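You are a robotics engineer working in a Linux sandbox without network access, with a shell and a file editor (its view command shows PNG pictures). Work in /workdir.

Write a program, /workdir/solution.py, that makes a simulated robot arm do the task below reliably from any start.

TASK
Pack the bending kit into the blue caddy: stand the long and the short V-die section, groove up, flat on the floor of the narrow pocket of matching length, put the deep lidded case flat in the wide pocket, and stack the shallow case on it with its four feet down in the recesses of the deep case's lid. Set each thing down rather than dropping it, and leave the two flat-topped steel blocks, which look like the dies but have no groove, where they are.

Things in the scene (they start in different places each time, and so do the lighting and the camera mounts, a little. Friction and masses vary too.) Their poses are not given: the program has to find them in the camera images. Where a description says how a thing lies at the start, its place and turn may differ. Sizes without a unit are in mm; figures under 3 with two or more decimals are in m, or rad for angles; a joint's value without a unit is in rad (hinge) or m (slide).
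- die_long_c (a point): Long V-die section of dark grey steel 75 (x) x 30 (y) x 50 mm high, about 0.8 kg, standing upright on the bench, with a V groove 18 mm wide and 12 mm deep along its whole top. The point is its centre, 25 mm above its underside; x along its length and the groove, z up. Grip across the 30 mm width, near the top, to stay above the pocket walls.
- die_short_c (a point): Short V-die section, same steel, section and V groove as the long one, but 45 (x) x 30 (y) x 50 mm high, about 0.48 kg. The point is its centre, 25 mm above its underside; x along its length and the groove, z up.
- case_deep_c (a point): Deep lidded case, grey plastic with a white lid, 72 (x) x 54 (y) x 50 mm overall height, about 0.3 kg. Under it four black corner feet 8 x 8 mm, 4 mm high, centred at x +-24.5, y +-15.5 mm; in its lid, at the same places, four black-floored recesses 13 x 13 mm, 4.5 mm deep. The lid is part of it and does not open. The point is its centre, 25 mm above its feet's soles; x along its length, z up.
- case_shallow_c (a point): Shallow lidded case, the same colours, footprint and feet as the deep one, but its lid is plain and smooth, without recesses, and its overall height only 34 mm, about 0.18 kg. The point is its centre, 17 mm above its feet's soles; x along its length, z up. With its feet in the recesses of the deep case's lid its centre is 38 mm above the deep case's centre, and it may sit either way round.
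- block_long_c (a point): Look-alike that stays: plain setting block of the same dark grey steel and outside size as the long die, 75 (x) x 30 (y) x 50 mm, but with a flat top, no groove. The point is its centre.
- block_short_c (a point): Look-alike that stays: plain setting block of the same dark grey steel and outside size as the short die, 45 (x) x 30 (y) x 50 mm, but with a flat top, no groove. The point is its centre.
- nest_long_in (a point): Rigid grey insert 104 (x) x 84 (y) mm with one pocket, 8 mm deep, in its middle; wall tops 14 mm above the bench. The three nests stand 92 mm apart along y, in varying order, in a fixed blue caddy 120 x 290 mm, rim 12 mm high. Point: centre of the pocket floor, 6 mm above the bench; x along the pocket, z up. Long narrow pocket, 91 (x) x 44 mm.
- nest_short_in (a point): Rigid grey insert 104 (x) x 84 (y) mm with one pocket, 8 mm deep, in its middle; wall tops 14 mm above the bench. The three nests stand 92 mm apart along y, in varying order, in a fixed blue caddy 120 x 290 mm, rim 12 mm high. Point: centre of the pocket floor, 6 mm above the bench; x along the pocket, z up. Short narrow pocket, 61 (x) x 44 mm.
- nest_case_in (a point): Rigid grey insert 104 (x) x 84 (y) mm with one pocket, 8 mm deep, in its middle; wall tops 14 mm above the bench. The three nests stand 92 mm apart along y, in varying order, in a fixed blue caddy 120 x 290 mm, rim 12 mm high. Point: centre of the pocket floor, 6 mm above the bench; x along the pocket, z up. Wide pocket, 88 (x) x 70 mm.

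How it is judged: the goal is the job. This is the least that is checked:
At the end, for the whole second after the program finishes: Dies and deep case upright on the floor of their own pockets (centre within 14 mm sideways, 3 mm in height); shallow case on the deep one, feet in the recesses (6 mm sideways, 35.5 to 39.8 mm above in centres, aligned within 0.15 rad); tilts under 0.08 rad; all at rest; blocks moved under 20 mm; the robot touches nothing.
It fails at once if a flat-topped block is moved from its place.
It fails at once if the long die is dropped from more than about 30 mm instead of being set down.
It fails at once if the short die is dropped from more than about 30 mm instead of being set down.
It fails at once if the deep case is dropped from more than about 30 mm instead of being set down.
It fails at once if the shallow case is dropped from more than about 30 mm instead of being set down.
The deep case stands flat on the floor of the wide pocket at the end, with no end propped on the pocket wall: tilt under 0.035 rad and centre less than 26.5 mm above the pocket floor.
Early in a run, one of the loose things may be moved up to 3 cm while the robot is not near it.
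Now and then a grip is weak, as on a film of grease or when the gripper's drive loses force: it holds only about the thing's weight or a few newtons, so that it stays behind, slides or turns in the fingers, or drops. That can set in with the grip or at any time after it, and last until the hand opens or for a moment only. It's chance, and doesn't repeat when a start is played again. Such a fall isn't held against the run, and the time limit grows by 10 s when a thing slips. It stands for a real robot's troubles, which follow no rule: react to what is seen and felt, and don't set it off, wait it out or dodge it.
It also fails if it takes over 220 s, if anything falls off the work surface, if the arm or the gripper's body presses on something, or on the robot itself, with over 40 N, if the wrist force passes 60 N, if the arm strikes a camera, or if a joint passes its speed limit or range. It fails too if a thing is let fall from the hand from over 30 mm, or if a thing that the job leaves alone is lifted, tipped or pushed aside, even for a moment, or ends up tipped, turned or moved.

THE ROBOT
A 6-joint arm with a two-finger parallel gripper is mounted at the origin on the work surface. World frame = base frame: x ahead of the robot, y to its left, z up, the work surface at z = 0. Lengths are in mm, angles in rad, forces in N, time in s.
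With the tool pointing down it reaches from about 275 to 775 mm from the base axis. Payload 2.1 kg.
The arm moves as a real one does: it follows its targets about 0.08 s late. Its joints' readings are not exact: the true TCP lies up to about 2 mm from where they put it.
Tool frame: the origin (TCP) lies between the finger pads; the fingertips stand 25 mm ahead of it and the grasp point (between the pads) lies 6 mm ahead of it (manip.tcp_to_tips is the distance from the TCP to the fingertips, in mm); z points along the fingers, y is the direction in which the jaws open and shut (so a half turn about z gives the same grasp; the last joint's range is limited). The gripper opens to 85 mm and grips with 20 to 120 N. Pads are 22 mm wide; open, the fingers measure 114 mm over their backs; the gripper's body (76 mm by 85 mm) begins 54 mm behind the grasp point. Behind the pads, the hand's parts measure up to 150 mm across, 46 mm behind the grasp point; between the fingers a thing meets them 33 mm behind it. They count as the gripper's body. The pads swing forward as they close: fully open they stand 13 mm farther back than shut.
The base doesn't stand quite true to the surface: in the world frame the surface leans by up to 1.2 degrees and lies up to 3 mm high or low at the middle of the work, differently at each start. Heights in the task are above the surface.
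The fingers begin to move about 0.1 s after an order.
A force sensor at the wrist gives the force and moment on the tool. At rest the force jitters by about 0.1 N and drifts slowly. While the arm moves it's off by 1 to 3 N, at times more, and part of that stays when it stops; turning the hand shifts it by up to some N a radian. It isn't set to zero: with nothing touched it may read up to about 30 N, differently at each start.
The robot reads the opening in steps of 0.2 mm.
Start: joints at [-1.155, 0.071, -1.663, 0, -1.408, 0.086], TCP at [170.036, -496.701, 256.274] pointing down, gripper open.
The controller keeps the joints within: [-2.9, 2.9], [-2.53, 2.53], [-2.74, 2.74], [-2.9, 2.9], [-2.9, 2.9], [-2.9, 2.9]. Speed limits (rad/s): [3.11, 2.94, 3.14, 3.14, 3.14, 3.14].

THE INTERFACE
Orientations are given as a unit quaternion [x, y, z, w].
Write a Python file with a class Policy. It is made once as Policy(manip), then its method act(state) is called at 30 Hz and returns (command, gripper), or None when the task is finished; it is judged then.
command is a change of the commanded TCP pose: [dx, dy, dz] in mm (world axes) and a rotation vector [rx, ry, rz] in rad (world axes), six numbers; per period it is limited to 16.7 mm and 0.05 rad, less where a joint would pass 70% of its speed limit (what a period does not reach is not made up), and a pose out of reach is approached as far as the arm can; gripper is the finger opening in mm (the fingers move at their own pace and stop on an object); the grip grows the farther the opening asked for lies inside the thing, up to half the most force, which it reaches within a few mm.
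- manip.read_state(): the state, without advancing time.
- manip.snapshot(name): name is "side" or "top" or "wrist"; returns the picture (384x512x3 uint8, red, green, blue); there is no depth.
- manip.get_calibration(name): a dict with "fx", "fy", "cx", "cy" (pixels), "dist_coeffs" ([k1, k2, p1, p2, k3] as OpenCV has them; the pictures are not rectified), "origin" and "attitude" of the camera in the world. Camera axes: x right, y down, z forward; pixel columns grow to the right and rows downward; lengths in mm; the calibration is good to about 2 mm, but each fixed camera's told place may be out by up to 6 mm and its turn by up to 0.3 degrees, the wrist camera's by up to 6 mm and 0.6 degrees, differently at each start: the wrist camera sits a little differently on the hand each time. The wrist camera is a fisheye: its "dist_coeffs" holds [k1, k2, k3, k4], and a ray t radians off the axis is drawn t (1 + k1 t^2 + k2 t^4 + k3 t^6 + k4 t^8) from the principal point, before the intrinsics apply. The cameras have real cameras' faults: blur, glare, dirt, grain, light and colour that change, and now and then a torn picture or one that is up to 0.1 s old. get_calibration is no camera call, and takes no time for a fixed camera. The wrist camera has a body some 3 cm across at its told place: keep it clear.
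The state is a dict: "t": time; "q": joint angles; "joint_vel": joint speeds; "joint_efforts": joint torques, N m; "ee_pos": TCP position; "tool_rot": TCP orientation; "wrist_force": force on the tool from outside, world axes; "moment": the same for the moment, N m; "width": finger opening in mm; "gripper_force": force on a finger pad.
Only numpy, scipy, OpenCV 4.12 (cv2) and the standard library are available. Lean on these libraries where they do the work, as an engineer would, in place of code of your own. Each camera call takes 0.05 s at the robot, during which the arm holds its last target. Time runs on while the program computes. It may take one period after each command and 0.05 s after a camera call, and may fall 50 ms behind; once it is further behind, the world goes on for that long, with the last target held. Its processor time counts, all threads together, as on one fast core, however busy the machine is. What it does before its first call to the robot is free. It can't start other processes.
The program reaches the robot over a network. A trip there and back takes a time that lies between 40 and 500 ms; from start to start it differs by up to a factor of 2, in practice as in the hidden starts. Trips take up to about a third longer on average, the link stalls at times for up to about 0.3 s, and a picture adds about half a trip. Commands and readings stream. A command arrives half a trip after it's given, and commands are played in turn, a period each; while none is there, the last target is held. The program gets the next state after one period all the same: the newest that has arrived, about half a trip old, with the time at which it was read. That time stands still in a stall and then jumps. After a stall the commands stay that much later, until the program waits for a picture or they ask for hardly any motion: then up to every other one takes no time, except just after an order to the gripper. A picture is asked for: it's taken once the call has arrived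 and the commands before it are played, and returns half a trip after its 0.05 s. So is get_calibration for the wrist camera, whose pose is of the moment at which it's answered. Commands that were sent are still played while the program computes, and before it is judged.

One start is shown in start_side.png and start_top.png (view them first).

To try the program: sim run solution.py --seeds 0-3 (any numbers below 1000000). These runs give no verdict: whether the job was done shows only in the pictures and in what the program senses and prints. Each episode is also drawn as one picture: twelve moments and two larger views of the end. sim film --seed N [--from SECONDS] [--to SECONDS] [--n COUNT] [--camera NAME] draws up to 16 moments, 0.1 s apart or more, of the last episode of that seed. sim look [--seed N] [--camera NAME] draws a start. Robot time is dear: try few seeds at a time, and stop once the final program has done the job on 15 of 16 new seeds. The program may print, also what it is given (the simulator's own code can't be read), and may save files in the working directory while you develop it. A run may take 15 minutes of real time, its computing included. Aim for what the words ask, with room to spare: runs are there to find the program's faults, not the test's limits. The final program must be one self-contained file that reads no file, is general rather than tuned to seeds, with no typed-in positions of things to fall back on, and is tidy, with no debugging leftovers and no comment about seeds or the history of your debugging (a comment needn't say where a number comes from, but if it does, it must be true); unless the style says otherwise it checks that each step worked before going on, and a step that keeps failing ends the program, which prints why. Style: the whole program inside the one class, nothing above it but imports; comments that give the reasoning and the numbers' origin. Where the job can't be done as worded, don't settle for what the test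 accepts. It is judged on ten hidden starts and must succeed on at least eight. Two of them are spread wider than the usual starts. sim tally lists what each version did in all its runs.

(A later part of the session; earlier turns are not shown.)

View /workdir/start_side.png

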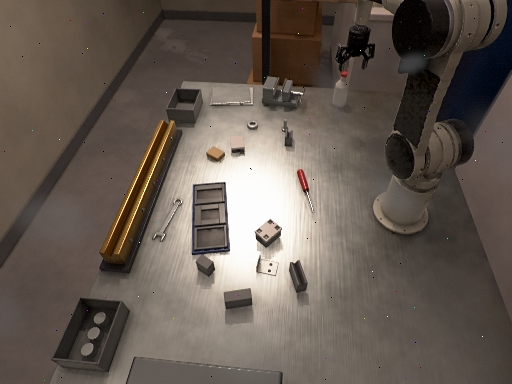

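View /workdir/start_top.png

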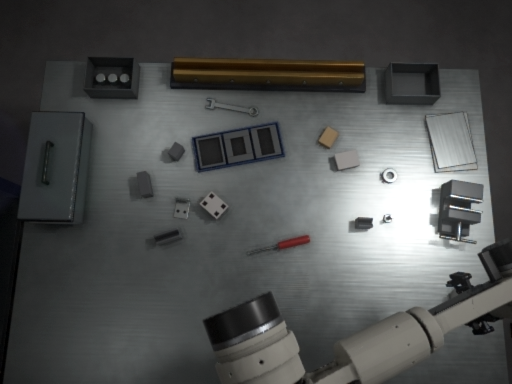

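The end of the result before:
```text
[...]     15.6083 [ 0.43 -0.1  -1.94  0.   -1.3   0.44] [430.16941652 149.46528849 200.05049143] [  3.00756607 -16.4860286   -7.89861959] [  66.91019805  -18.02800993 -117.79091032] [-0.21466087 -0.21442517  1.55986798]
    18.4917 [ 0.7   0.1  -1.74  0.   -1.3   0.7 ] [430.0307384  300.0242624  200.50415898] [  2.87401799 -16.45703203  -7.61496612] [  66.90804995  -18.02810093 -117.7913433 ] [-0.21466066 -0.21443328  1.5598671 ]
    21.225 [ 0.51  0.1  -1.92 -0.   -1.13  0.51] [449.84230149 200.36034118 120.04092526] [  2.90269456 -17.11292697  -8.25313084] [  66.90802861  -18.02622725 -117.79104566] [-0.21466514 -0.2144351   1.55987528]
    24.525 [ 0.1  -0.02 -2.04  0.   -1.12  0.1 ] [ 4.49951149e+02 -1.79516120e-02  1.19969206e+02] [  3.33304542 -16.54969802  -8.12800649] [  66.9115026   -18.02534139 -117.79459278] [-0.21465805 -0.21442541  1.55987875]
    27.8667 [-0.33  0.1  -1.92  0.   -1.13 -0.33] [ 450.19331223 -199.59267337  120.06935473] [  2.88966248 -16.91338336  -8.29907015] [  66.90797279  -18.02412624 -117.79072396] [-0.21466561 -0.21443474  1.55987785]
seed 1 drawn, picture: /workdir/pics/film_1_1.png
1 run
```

```bash
cd /workdir; python3 -c "
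import cv2,numpy as np,pickle
D,l=pickle.load(open('data/probe.pkl','rb'))
ims=[d[1][...,::-1] for d in D[2:]]
cv2.imwrite('pics/m.png',np.vstack([np.hstack(ims[0:3]),np.hstack(ims[3:6]),np.hstack(ims[6:9])]))
for s in l[:50]: print(round(s['t'],3),np.round(s['ee_pos'],2),np.round(s['wrist_force'],2))
"
```

View /workdir/pics/m.png

View /workdir/pics/film_1_1.png

```text
4.508 [ 371.93 -342.87  212.97] [  3.12 -15.77  -7.25]
4.542 [ 377.56 -338.6   211.76] [  4.54 -16.72  -6.51]
4.583 [ 384.31 -333.48  210.29] [  3.82 -17.79  -6.53]
4.617 [ 389.47 -329.56  209.16] [  4.01 -16.62  -7.43]
4.65 [ 394.38 -325.8   208.07] [  4.87 -17.97  -7.44]
4.675 [ 397.91 -323.11  207.28] [  3.9  -18.4   -8.69]
4.692 [ 400.18 -321.38  206.77] [  4.63 -18.33  -9.17]
4.725 [ 404.51 -318.07  205.8 ] [  3.82 -17.08  -6.98]
4.758 [ 408.57 -314.97  204.89] [  3.86 -17.63  -7.82]
4.792 [ 412.33 -312.15  204.06] [  2.58 -16.94  -7.44]
4.842 [ 417.4  -308.48  202.95] [  3.86 -16.15  -7.85]
4.875 [ 420.33 -306.4   202.29] [  3.96 -16.51  -7.44]
4.908 [ 422.9  -304.59  201.69] [  2.96 -16.8   -8.36]
4.942 [ 425.07 -303.07  201.15] [  3.53 -16.74  -7.75]
4.975 [ 426.84 -301.82  200.69] [  3.03 -17.18  -7.38]
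5.008 [ 428.2  -300.87  200.32] [  2.8  -16.59  -7.69]
5.042 [ 429.15 -300.22  200.07] [  2.91 -16.21  -7.65]
5.075 [ 429.68 -299.88  199.92] [  2.97 -16.25  -8.04]
5.108 [ 429.87 -299.79  199.88] [  3.34 -16.59  -7.78]
5.142 [ 429.9  -299.82  199.91] [  3.24 -16.73  -7.49]
5.175 [ 429.91 -299.83  199.92] [  2.98 -16.54  -7.72]
5.217 [ 429.89 -299.88  199.93] [  3.   -16.41  -7.61]
5.25 [ 429.87 -299.93  199.94] [  2.83 -16.49  -8.03]
5.283 [ 429.86 -299.97  199.95] [  2.9  -16.4   -7.93]
5.308 [ 429.86 -300.    199.97] [  2.89 -16.42  -7.63]
7.458 [ 429.72 -264.86  199.92] [  3.58 -16.95  -6.3 ]
7.467 [ 429.82 -263.55  200.09] [  3.79 -17.89  -6.2 ]
7.5 [ 430.17 -257.9   200.52] [  3.22 -18.53  -6.16]
7.533 [ 430.27 -251.07  200.54] [  2.84 -18.33  -8.26]
7.567 [ 430.16 -243.08  200.32] [  1.97 -18.23  -8.42]
7.608 [ 429.98 -232.12  200.1 ] [  2.41 -17.2   -9.3 ]
7.642 [ 429.95 -223.02  200.1 ] [  1.46 -17.2   -7.57]
7.675 [ 430.03 -213.92  200.25] [  3.35 -18.88  -8.07]
7.708 [ 430.19 -204.98  200.46] [  3.34 -16.96  -7.67]
7.75 [ 430.43 -194.21  200.73] [  2.18 -18.44  -6.09]
7.783 [ 430.61 -186.06  200.9 ] [  2.48 -18.18  -6.7 ]
7.817 [ 430.72 -178.41  201.02] [  1.43 -15.8   -5.41]
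7.842 [ 430.76 -173.07  201.08] [  1.86 -14.57  -6.93]
7.867 [ 430.78 -168.14  201.13] [  2.1  -15.87  -8.28]
7.9 [ 430.81 -162.27  201.17] [  2.52 -16.03  -7.55]
7.933 [ 430.83 -157.33  201.2 ] [  2.99 -16.7   -7.06]
7.967 [ 430.84 -153.45  201.22] [  3.94 -15.36  -7.54]
8.025 [ 430.81 -149.64  201.16] [  2.74 -14.87  -7.7 ]
8.058 [ 430.78 -149.04  201.05] [  2.53 -15.45  -7.62]
8.092 [ 430.7  -149.11  200.95] [  2.99 -16.46  -7.31]
8.108 [ 430.63 -149.23  200.86] [  3.03 -16.6   -7.8 ]
8.142 [ 430.44 -149.56  200.66] [  3.18 -16.56  -7.44]
8.175 [ 430.25 -149.9   200.43] [  3.07 -16.59  -7.57]
8.208 [ 430.09 -150.19  200.23] [  2.95 -16.31  -8.32]
8.267 [ 429.91 -150.47  200.  ] [  2.77 -16.67  -8.2 ]
```

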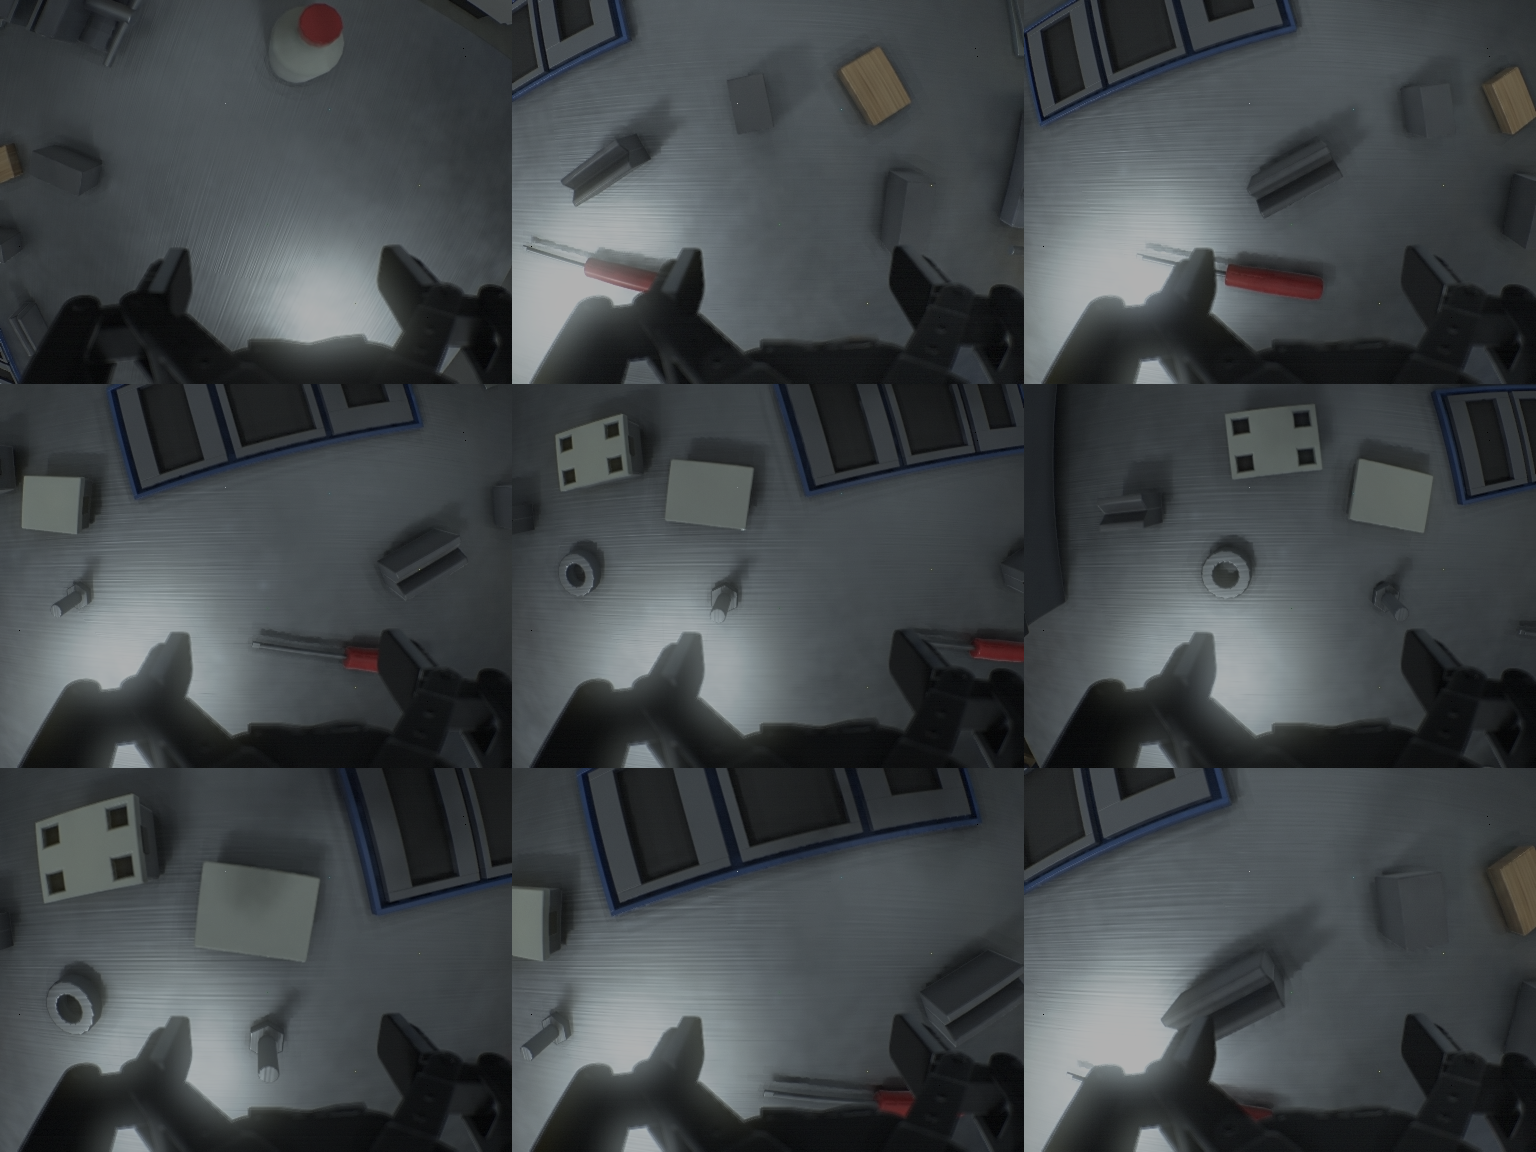

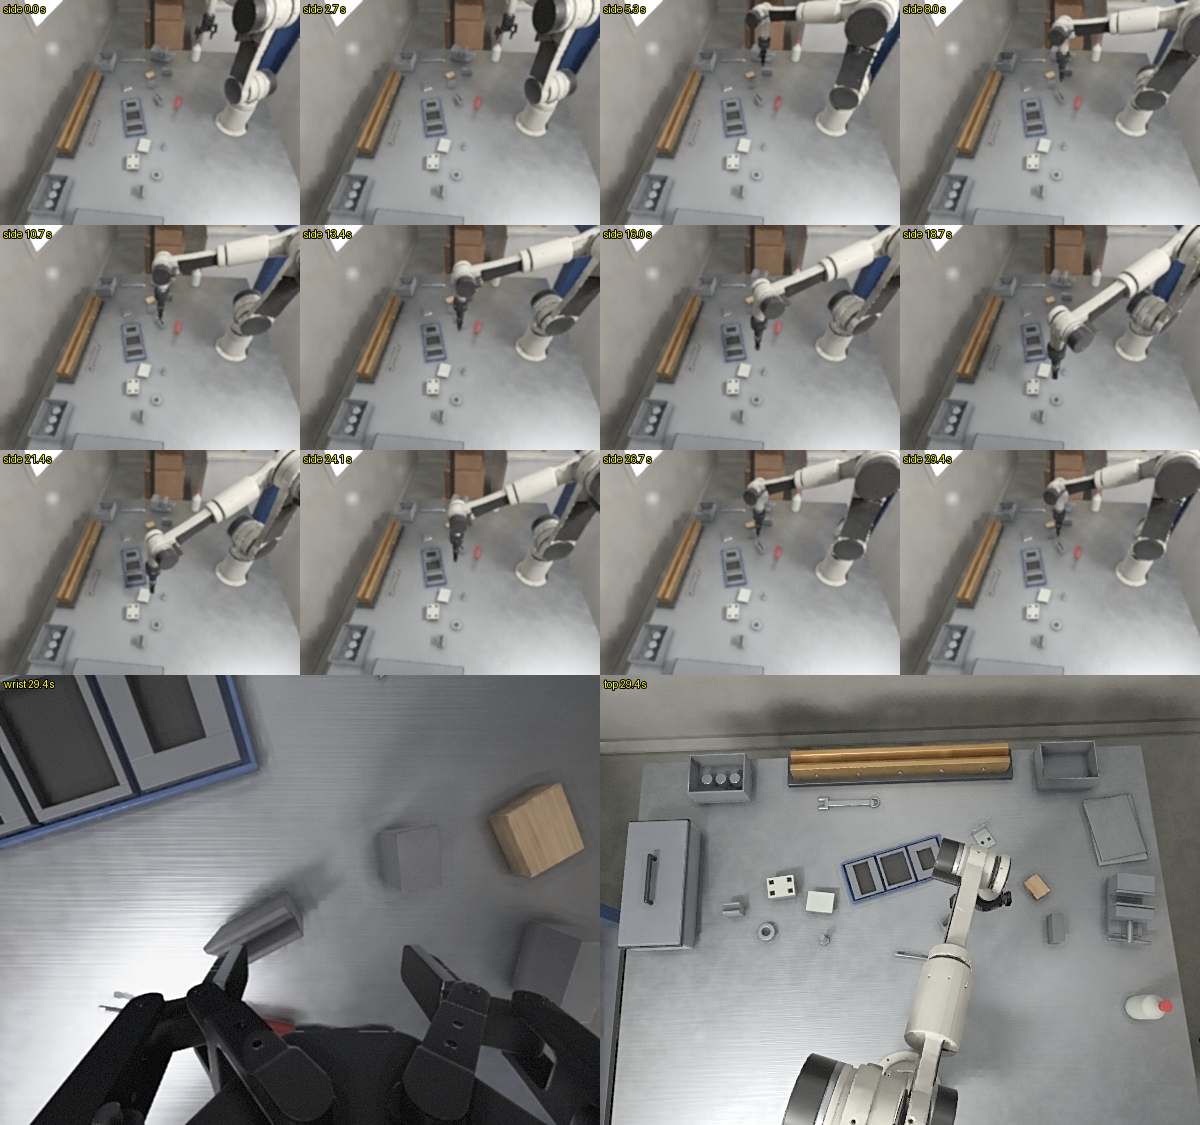

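```bash
cd /workdir; cat > dev/probe.py <<'E'
import numpy as np, pickle, time, os, cv2
from scipy.spatial.transform import Rotation as R
class Policy:
    def __init__(s, m):
        s.m=m; s.g=s.run()
    def act(s, st):
        s.st=st
        return next(s.g,None)
    def move(s,p,rot,v=400):
        p=np.array(p,float); d=p-s.p; r=(rot*s.r.inv()).as_rotvec()
        n=int(30*1.5*max(np.linalg.norm(d)/v,np.linalg.norm(r)/1.4))+3
        u=np.linspace(0,1,n+1); u=u*u*(3-2*u)
        for k in np.diff(u):
            yield (np.r_[d*k,r*k],85)
        s.p=p;s.r=rot
        for i in range(10):
            yield (np.zeros(6),85)
    def run(s):
        m=s.m; st=s.st
        s.p=np.array(st['ee_pos']); s.r=R.from_quat(st['tool_rot'])
        D=[]
        for n in ['top','side','wrist']:
            c=m.get_calibration(n); im=m.snapshot(n); D.append((n,im,c,m.read_state()))
        cw=c
        # caddy from top
        im=D[0][1].astype(float); c=D[0][2]
        X,Y=np.meshgrid(np.arange(300,750,3.),np.arange(-300,300,3.),indexing='ij')
        P=R.from_quat(c['attitude']).inv().apply(np.c_[X.ravel(),Y.ravel(),0*X.ravel()+10]-c['origin'])
        u=(P[:,0]/P[:,2]*c['fx']+c['cx']).reshape(X.shape).astype('f4');v=(P[:,1]/P[:,2]*c['fy']+c['cy']).reshape(X.shape).astype('f4')
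        o=cv2.GaussianBlur(cv2.remap(im,u,v,1),(0,0),1); b=np.log((o[...,2]+5)/(o[...,0]+5)); b-=np.median(b); k=b>0.5*np.percentile(b,99.5)
        cx,cy=X[k].mean(),Y[k].mean(); print(cx,cy)
        V=[(420,-330,250,0),(420,-110,250,0),(420,110,250,0),(420,330,250,0),(560,330,250,0),(560,110,250,0),(560,-110,250,0),(560,-330,250,0),(cx,cy+10,190,-1.57),(cx-30,cy,110,0),(cx,cy-10,190,1.57)]
        for (x,y,z,a) in V:
            yield from s.move((x,y,z),R.from_rotvec([0,0,a])*R.from_rotvec([np.pi,0,0]))
            im=m.snapshot('wrist');st=m.read_state();D.append(('wrist',im,cw,st))
            print(round(st['t'],2),np.round(st['ee_pos']-s.p,2),np.abs(st['joint_vel']).max().round(4))
        i=0
        while os.path.exists(f'/workdir/data/scan_{i}.pkl'): i+=1
        pickle.dump(D,open(f'/workdir/data/scan_{i}.pkl','wb')); print('saved',i)
E
sim run dev/probe.py --seeds 2-6
```

```bash
cd /workdir; for s in $(seq 10 21); do sim look --seed $s --camera top; done >/dev/null; python3 -c "
import cv2,numpy as np
ims=[cv2.resize(cv2.imread(f'pics/look_{i}.png')[70:290,70:440],None,fx=1.5,fy=1.5,interpolation=cv2.INTER_CUBIC) for i in range(8,20)]
cv2.imwrite('pics/m2.png',np.vstack([np.hstack(ims[i:i+3]) for i in range(0,12,3)]))"
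```

View /workdir/pics/m2.png

```text
seed 2: ran (28.64 s)
  peaks (forces smoothed over 0.04 s; joint_speed as a share of its limit): {'wrist_N': 2.64, 'joint_speed': 0.49}
  printed:
    427.65412004069174 -120.09766022380468
    4.92 [-0.25 -0.44  0.55] 0.0018
    6.81 [-0.19 -0.83  0.2 ] 0.0009
    8.85 [ 0.12 -0.76  0.35] 0.0065
    10.82 [ 0.31 -0.65  1.12] 0.0029
    12.45 [-0.2   0.25  1.72] 0.0111
    14.38 [-0.3   0.47  0.12] 0.0017
    16.42 [0.15 0.41 0.31] 0.0041
    18.37 [0.43 0.48 1.17] 0.0005
    21.2 [ 0.17 -0.2   0.55] 0.0013
    24.07 [-0.02 -0.2   0.32] 0.001
    27.08 [ 0.04 -0.18  0.39] 0.0016
    saved 2
seed 3: ran (27.06 s)
  peaks (forces smoothed over 0.04 s; joint_speed as a share of its limit): {'wrist_N': 2.31, 'joint_speed': 0.54}
  printed:
    579.3954154727794 -38.54441260744986
    4.44 [-0.31 -0.34  0.39] 0.001
    6.34 [-0.24 -0.65 -0.02] 0.0043
    8.23 [ 0.05 -0.71  0.12] 0.0019
    10.06 [ 0.39 -0.4   1.16] 0.0009
    11.67 [-0.36  0.27  1.13] 0.0112
    13.52 [-0.14  0.54  0.11] 0.0007
    15.6 [0.12 0.65 0.4 ] 0.0018
    17.47 [0.43 0.65 0.98] 0.0022
    20.15 [-0.06 -0.02  0.22] 0.0009
    22.89 [-0.04 -0.12  0.17] 0.001
    25.51 [-0.05 -0.05  0.14] 0.001
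    saved 1
seed 4: ran (25.2 s)
  peaks (forces smoothed over 0.04 s; joint_speed as a share of its limit): {'wrist_N': 2.03, 'joint_speed': 0.52}
  printed:
    608.2274927395935 -93.40077444336883
    3.97 [-0.23 -0.42  0.48] 0.0011
    5.75 [-0.14 -0.82  0.05] 0.0015
    7.49 [ 0.1  -0.89  0.13] 0.0015
    9.22 [ 0.41 -0.51  1.09] 0.0005
    10.61 [-0.25  0.18  1.93] 0.0068
    12.39 [-0.13  0.51  0.22] 0.0013
    14.19 [0.18 0.7  0.05] 0.0048
    15.92 [0.47 0.46 1.15] 0.0006
    18.53 [ 0.05 -0.18  0.36] 0.001
    21.13 [ 0.01 -0.35  0.27] 0.0009
    23.76 [ 0.04 -0.13  0.2 ] 0.0006
    saved 0
seed 5: ran (29.3 s)
  peaks (forces smoothed over 0.04 s; joint_speed as a share of its limit): {'wrist_N': 2.6, 'joint_speed': 0.57}
  printed:
    546.1293881644934 19.55566700100301
    5.25 [-0.21 -0.46  0.64] 0.0015
    7.24 [-0.11 -0.83  0.24] 0.0049
    9.27 [ 0.11 -0.79  0.32] 0.0012
    11.31 [ 0.43 -0.6   1.28] 0.0039
    13.11 [-0.18  0.01  0.89] 0.0075
    15.1 [-0.08  0.6   0.42] 0.0006
    17.12 [0.16 0.58 0.23] 0.0009
    19.1 [0.51 0.48 1.24] 0.0004
    21.98 [-0.05 -0.39  0.33] 0.0009
    24.84 [ 0.08 -0.21  0.42] 0.0006
    27.77 [ 0.03 -0.22  0.36] 0.0008
    saved 3
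seed 6: ran (28.43 s)
  peaks (forces smoothed over 0.04 s; joint_speed as a share of its limit): {'wrist_N': 3.04, 'joint_speed': 0.62}
  printed:
    486.5850144092219 104.70317002881845
    4.95 [-0.28 -0.34  0.39] 0.0009
    6.9 [-0.06 -0.53  0.19] 0.0044
    8.82 [ 0.07 -0.76  0.11] 0.0029
    10.81 [ 0.34 -0.38  0.9 ] 0.0065
    12.57 [-0.29  0.31  0.62] 0.0064
    14.5 [-0.21  0.78  0.14] 0.0011
    16.47 [ 0.12  0.83 -0.  ] 0.0016
    18.38 [0.41 1.06 0.85] 0.0005
    21.21 [ 0.12 -0.42  0.36] 0.001
    24.09 [-0.06 -0.05  0.14] 0.0005
    26.91 [-0.05 -0.    0.  ] 0.0007
    saved 4
seed 2 drawn, picture: /workdir/pics/film_6_2.png
seed 3 drawn, picture: /workdir/pics/film_6_3.png
seed 4 drawn, picture: /workdir/pics/film_6_4.png
seed 5 drawn, picture: /workdir/pics/film_6_5.png
seed 6 drawn, picture: /workdir/pics/film_6_6.png
5 run
```

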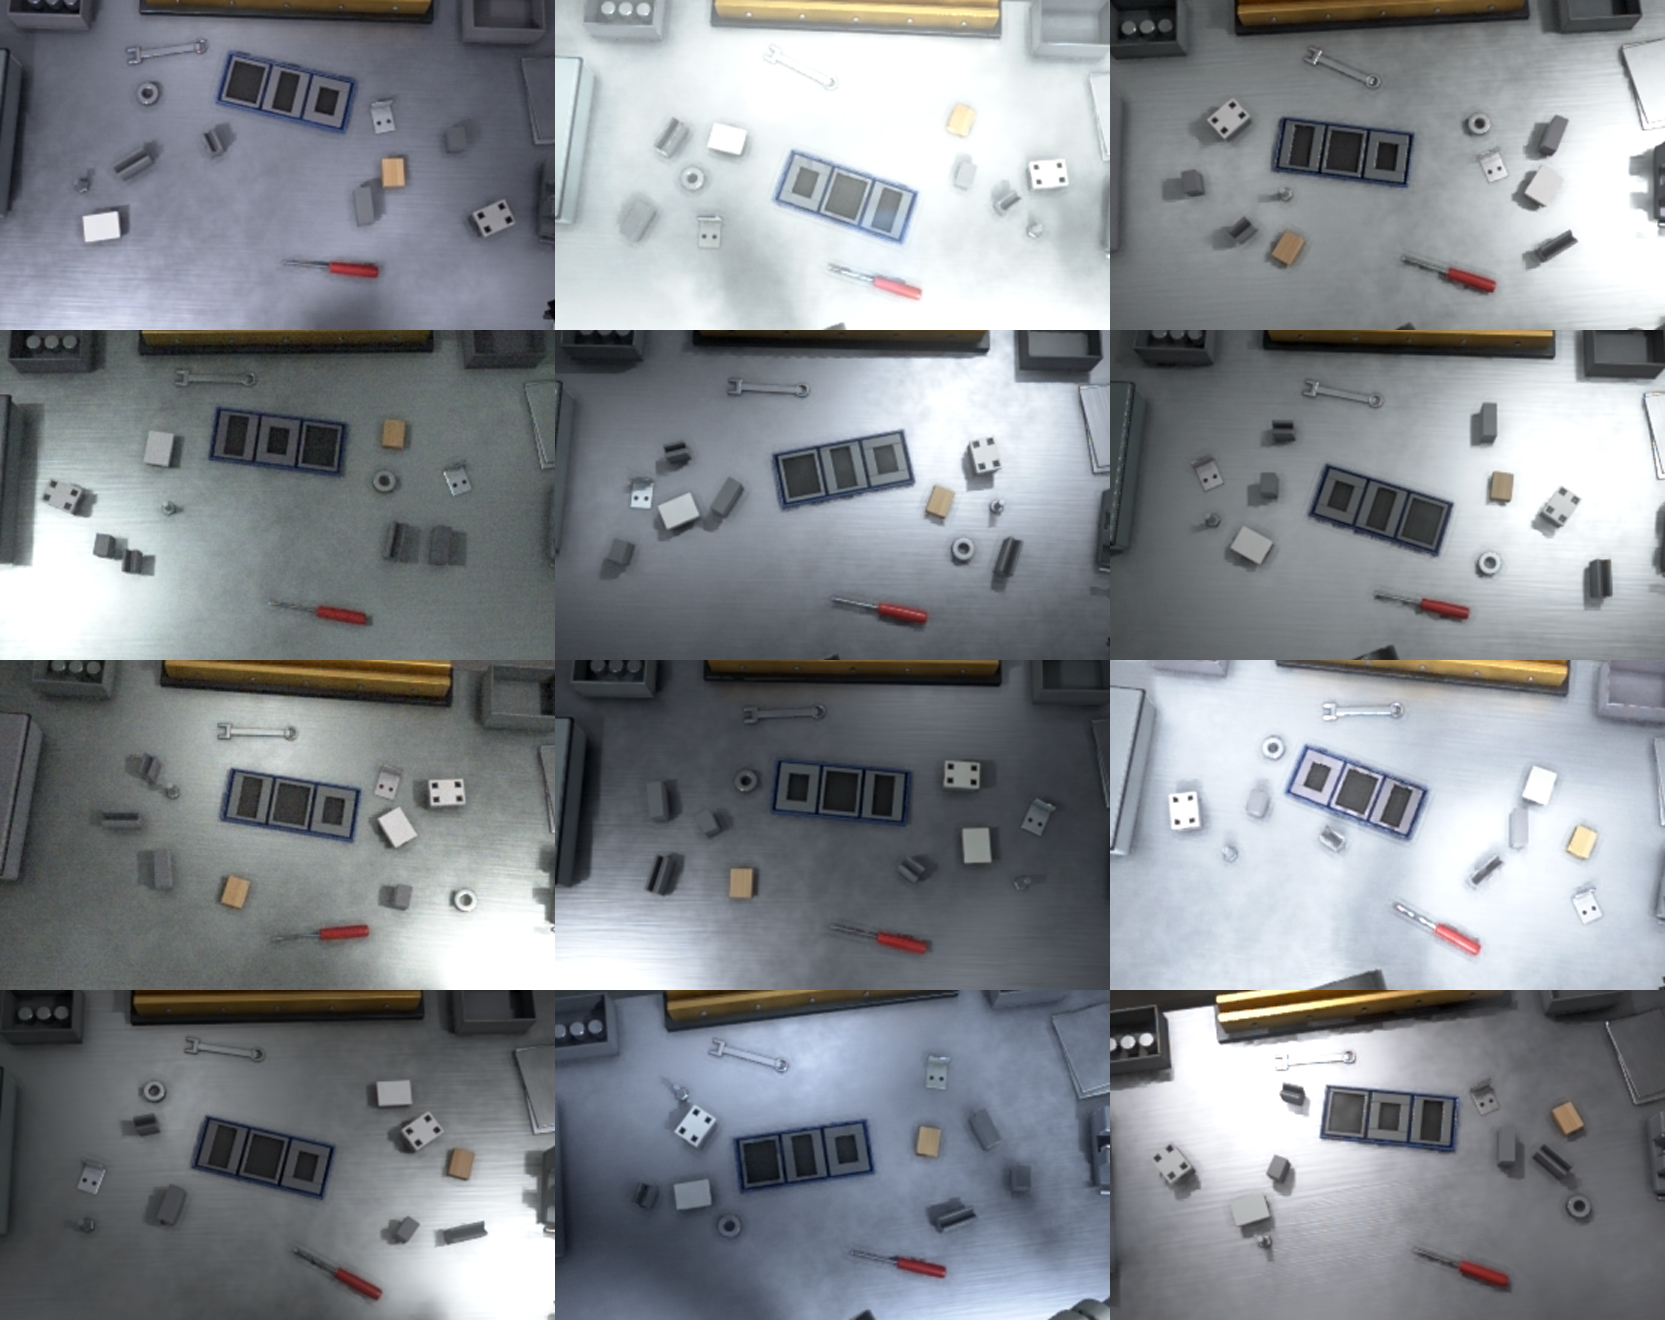

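```bash
cd /workdir; cat > dev/mont.py <<'E'
import cv2,numpy as np,pickle,sys
D=pickle.load(open(sys.argv[1],'rb'))
ims=[d[1][...,::-1] for d in D[2:]]
while len(ims)%4: ims.append(ims[0]*0)
cv2.imwrite(sys.argv[2],np.vstack([np.hstack(ims[i:i+4]) for i in range(0,len(ims),4)]))
E
python3 dev/mont.py data/scan_2.pkl pics/m.png; python3 dev/mont.py data/scan_4.pkl pics/m2.png;  python3 dev/mont.py data/scan_1.pkl pics/m3.png
```

View /workdir/pics/m.png

View /workdir/pics/m2.png

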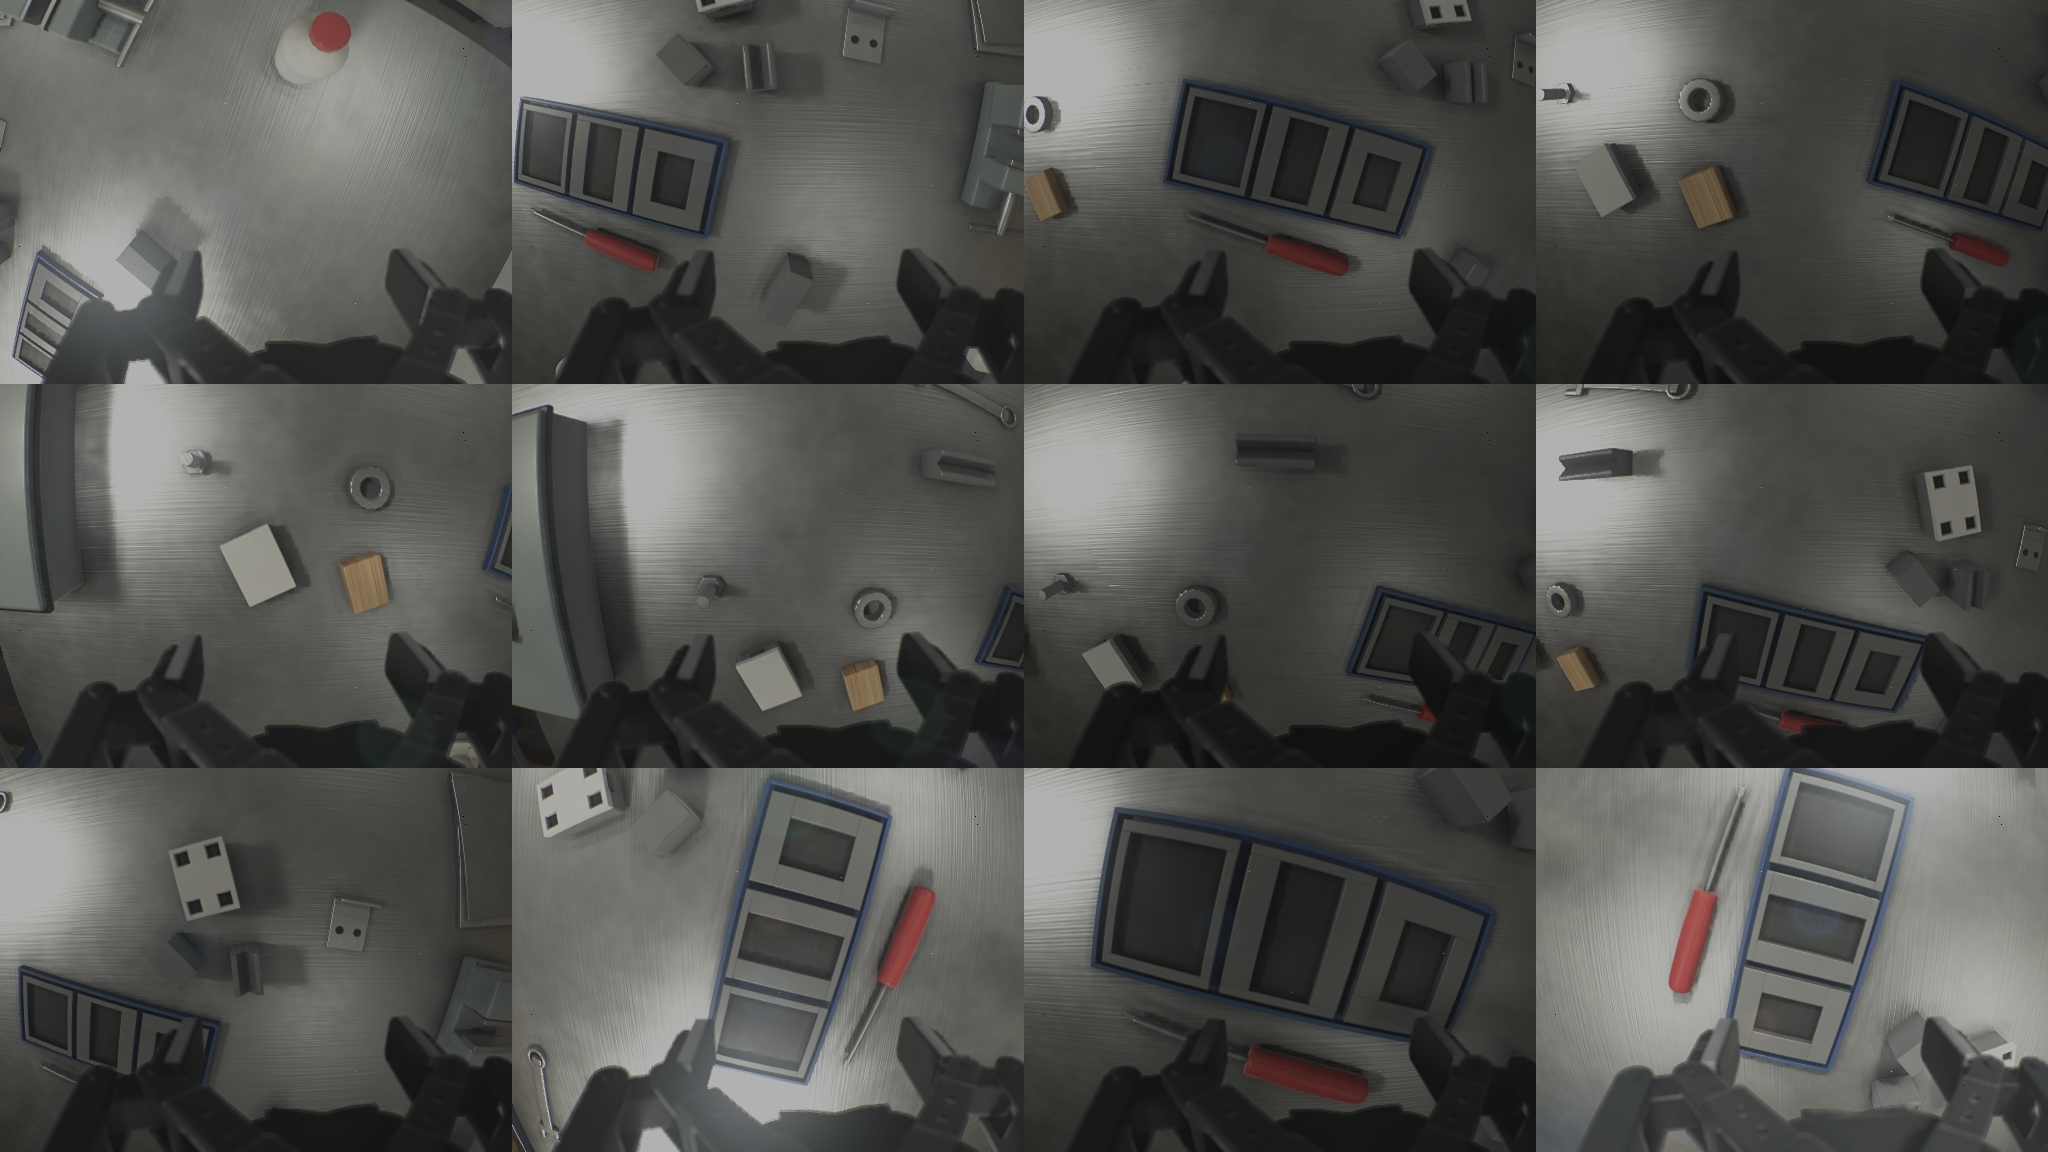

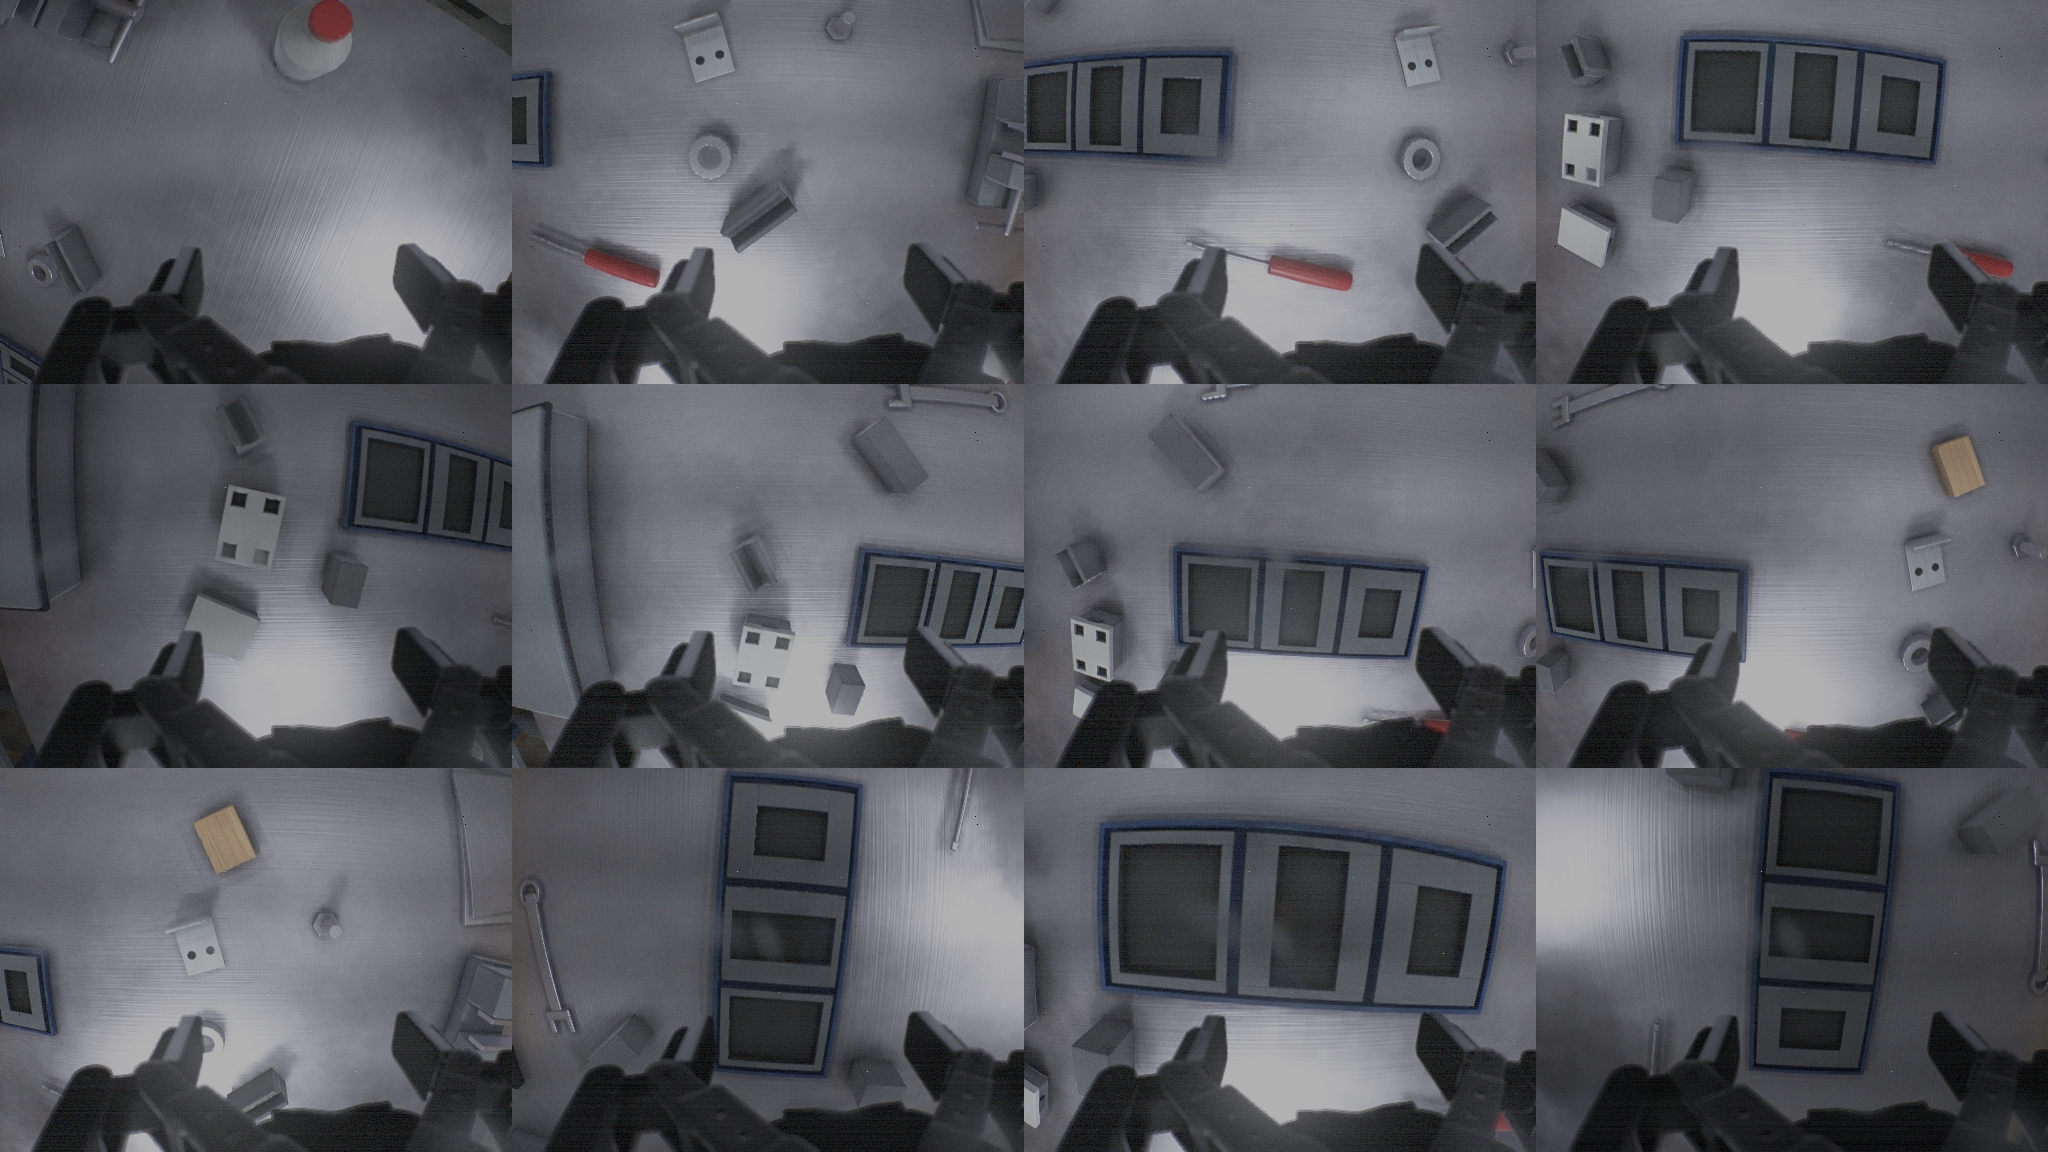

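```bash
cd /workdir; python3 -c "
import cv2,numpy as np,pickle
from scipy.spatial.transform import Rotation as R
for i in range(5):
    D=pickle.load(open(f'data/scan_{i}.pkl','rb')); n,im,c,st=D[2]; r=R.from_quat(st['tool_rot'])
    print(r.inv().apply(np.array(c['origin'])-st['ee_pos']),(r.inv()*R.from_quat(c['attitude'])).as_rotvec(),c['fx'],c['cx'],c['dist_coeffs'],D[0][2]['fx'])
D,l=pickle.load(open('data/probe.pkl','rb'))
E=pickle.load(open('data/scan_2.pkl','rb'))
def z(im,x,y,w=200,h=150):
    a=im[y:y+h,x:x+w,::-1].astype('f4');a=(a-a.min())/(np.percentile(a,99)-a.min())*255
    return cv2.resize(np.clip(a,0,255).astype('u1'),None,fx=4,fy=4,interpolation=cv2.INTER_CUBIC)
cv2.imwrite('pics/m.png',np.vstack([np.hstack([z(D[8][1],10,10),z(D[10][1],110,150)]),np.hstack([z(E[12][1],60,30),z(E[11][1],10,0)])]))
"
```

View /workdir/pics/m.png

```text
[  66.91226921  -18.02669891 -117.79144784] [-0.21466192 -0.21442732  1.55987675] 335.44000000000005 255.5 [-0.012  0.     0.     0.   ] 429.77600000000007
[  66.90889582  -18.02416376 -117.7866974 ] [-0.21466752 -0.21443376  1.55987411] 335.44000000000005 255.5 [-0.012  0.     0.     0.   ] 429.77600000000007
[  66.90834237  -18.01689497 -117.79932205] [-0.21465776 -0.21442152  1.55987613] 335.44000000000005 255.5 [-0.012  0.     0.     0.   ] 429.77600000000007
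[  66.90655786  -18.01568246 -117.7933155 ] [-0.2146687  -0.21442674  1.55987727] 335.44000000000005 255.5 [-0.012  0.     0.     0.   ] 429.77600000000007
[  66.90972912  -18.02534939 -117.79177874] [-0.21465838 -0.21442851  1.55987619] 335.44000000000005 255.5 [-0.012  0.     0.     0.   ] 429.77600000000007
```

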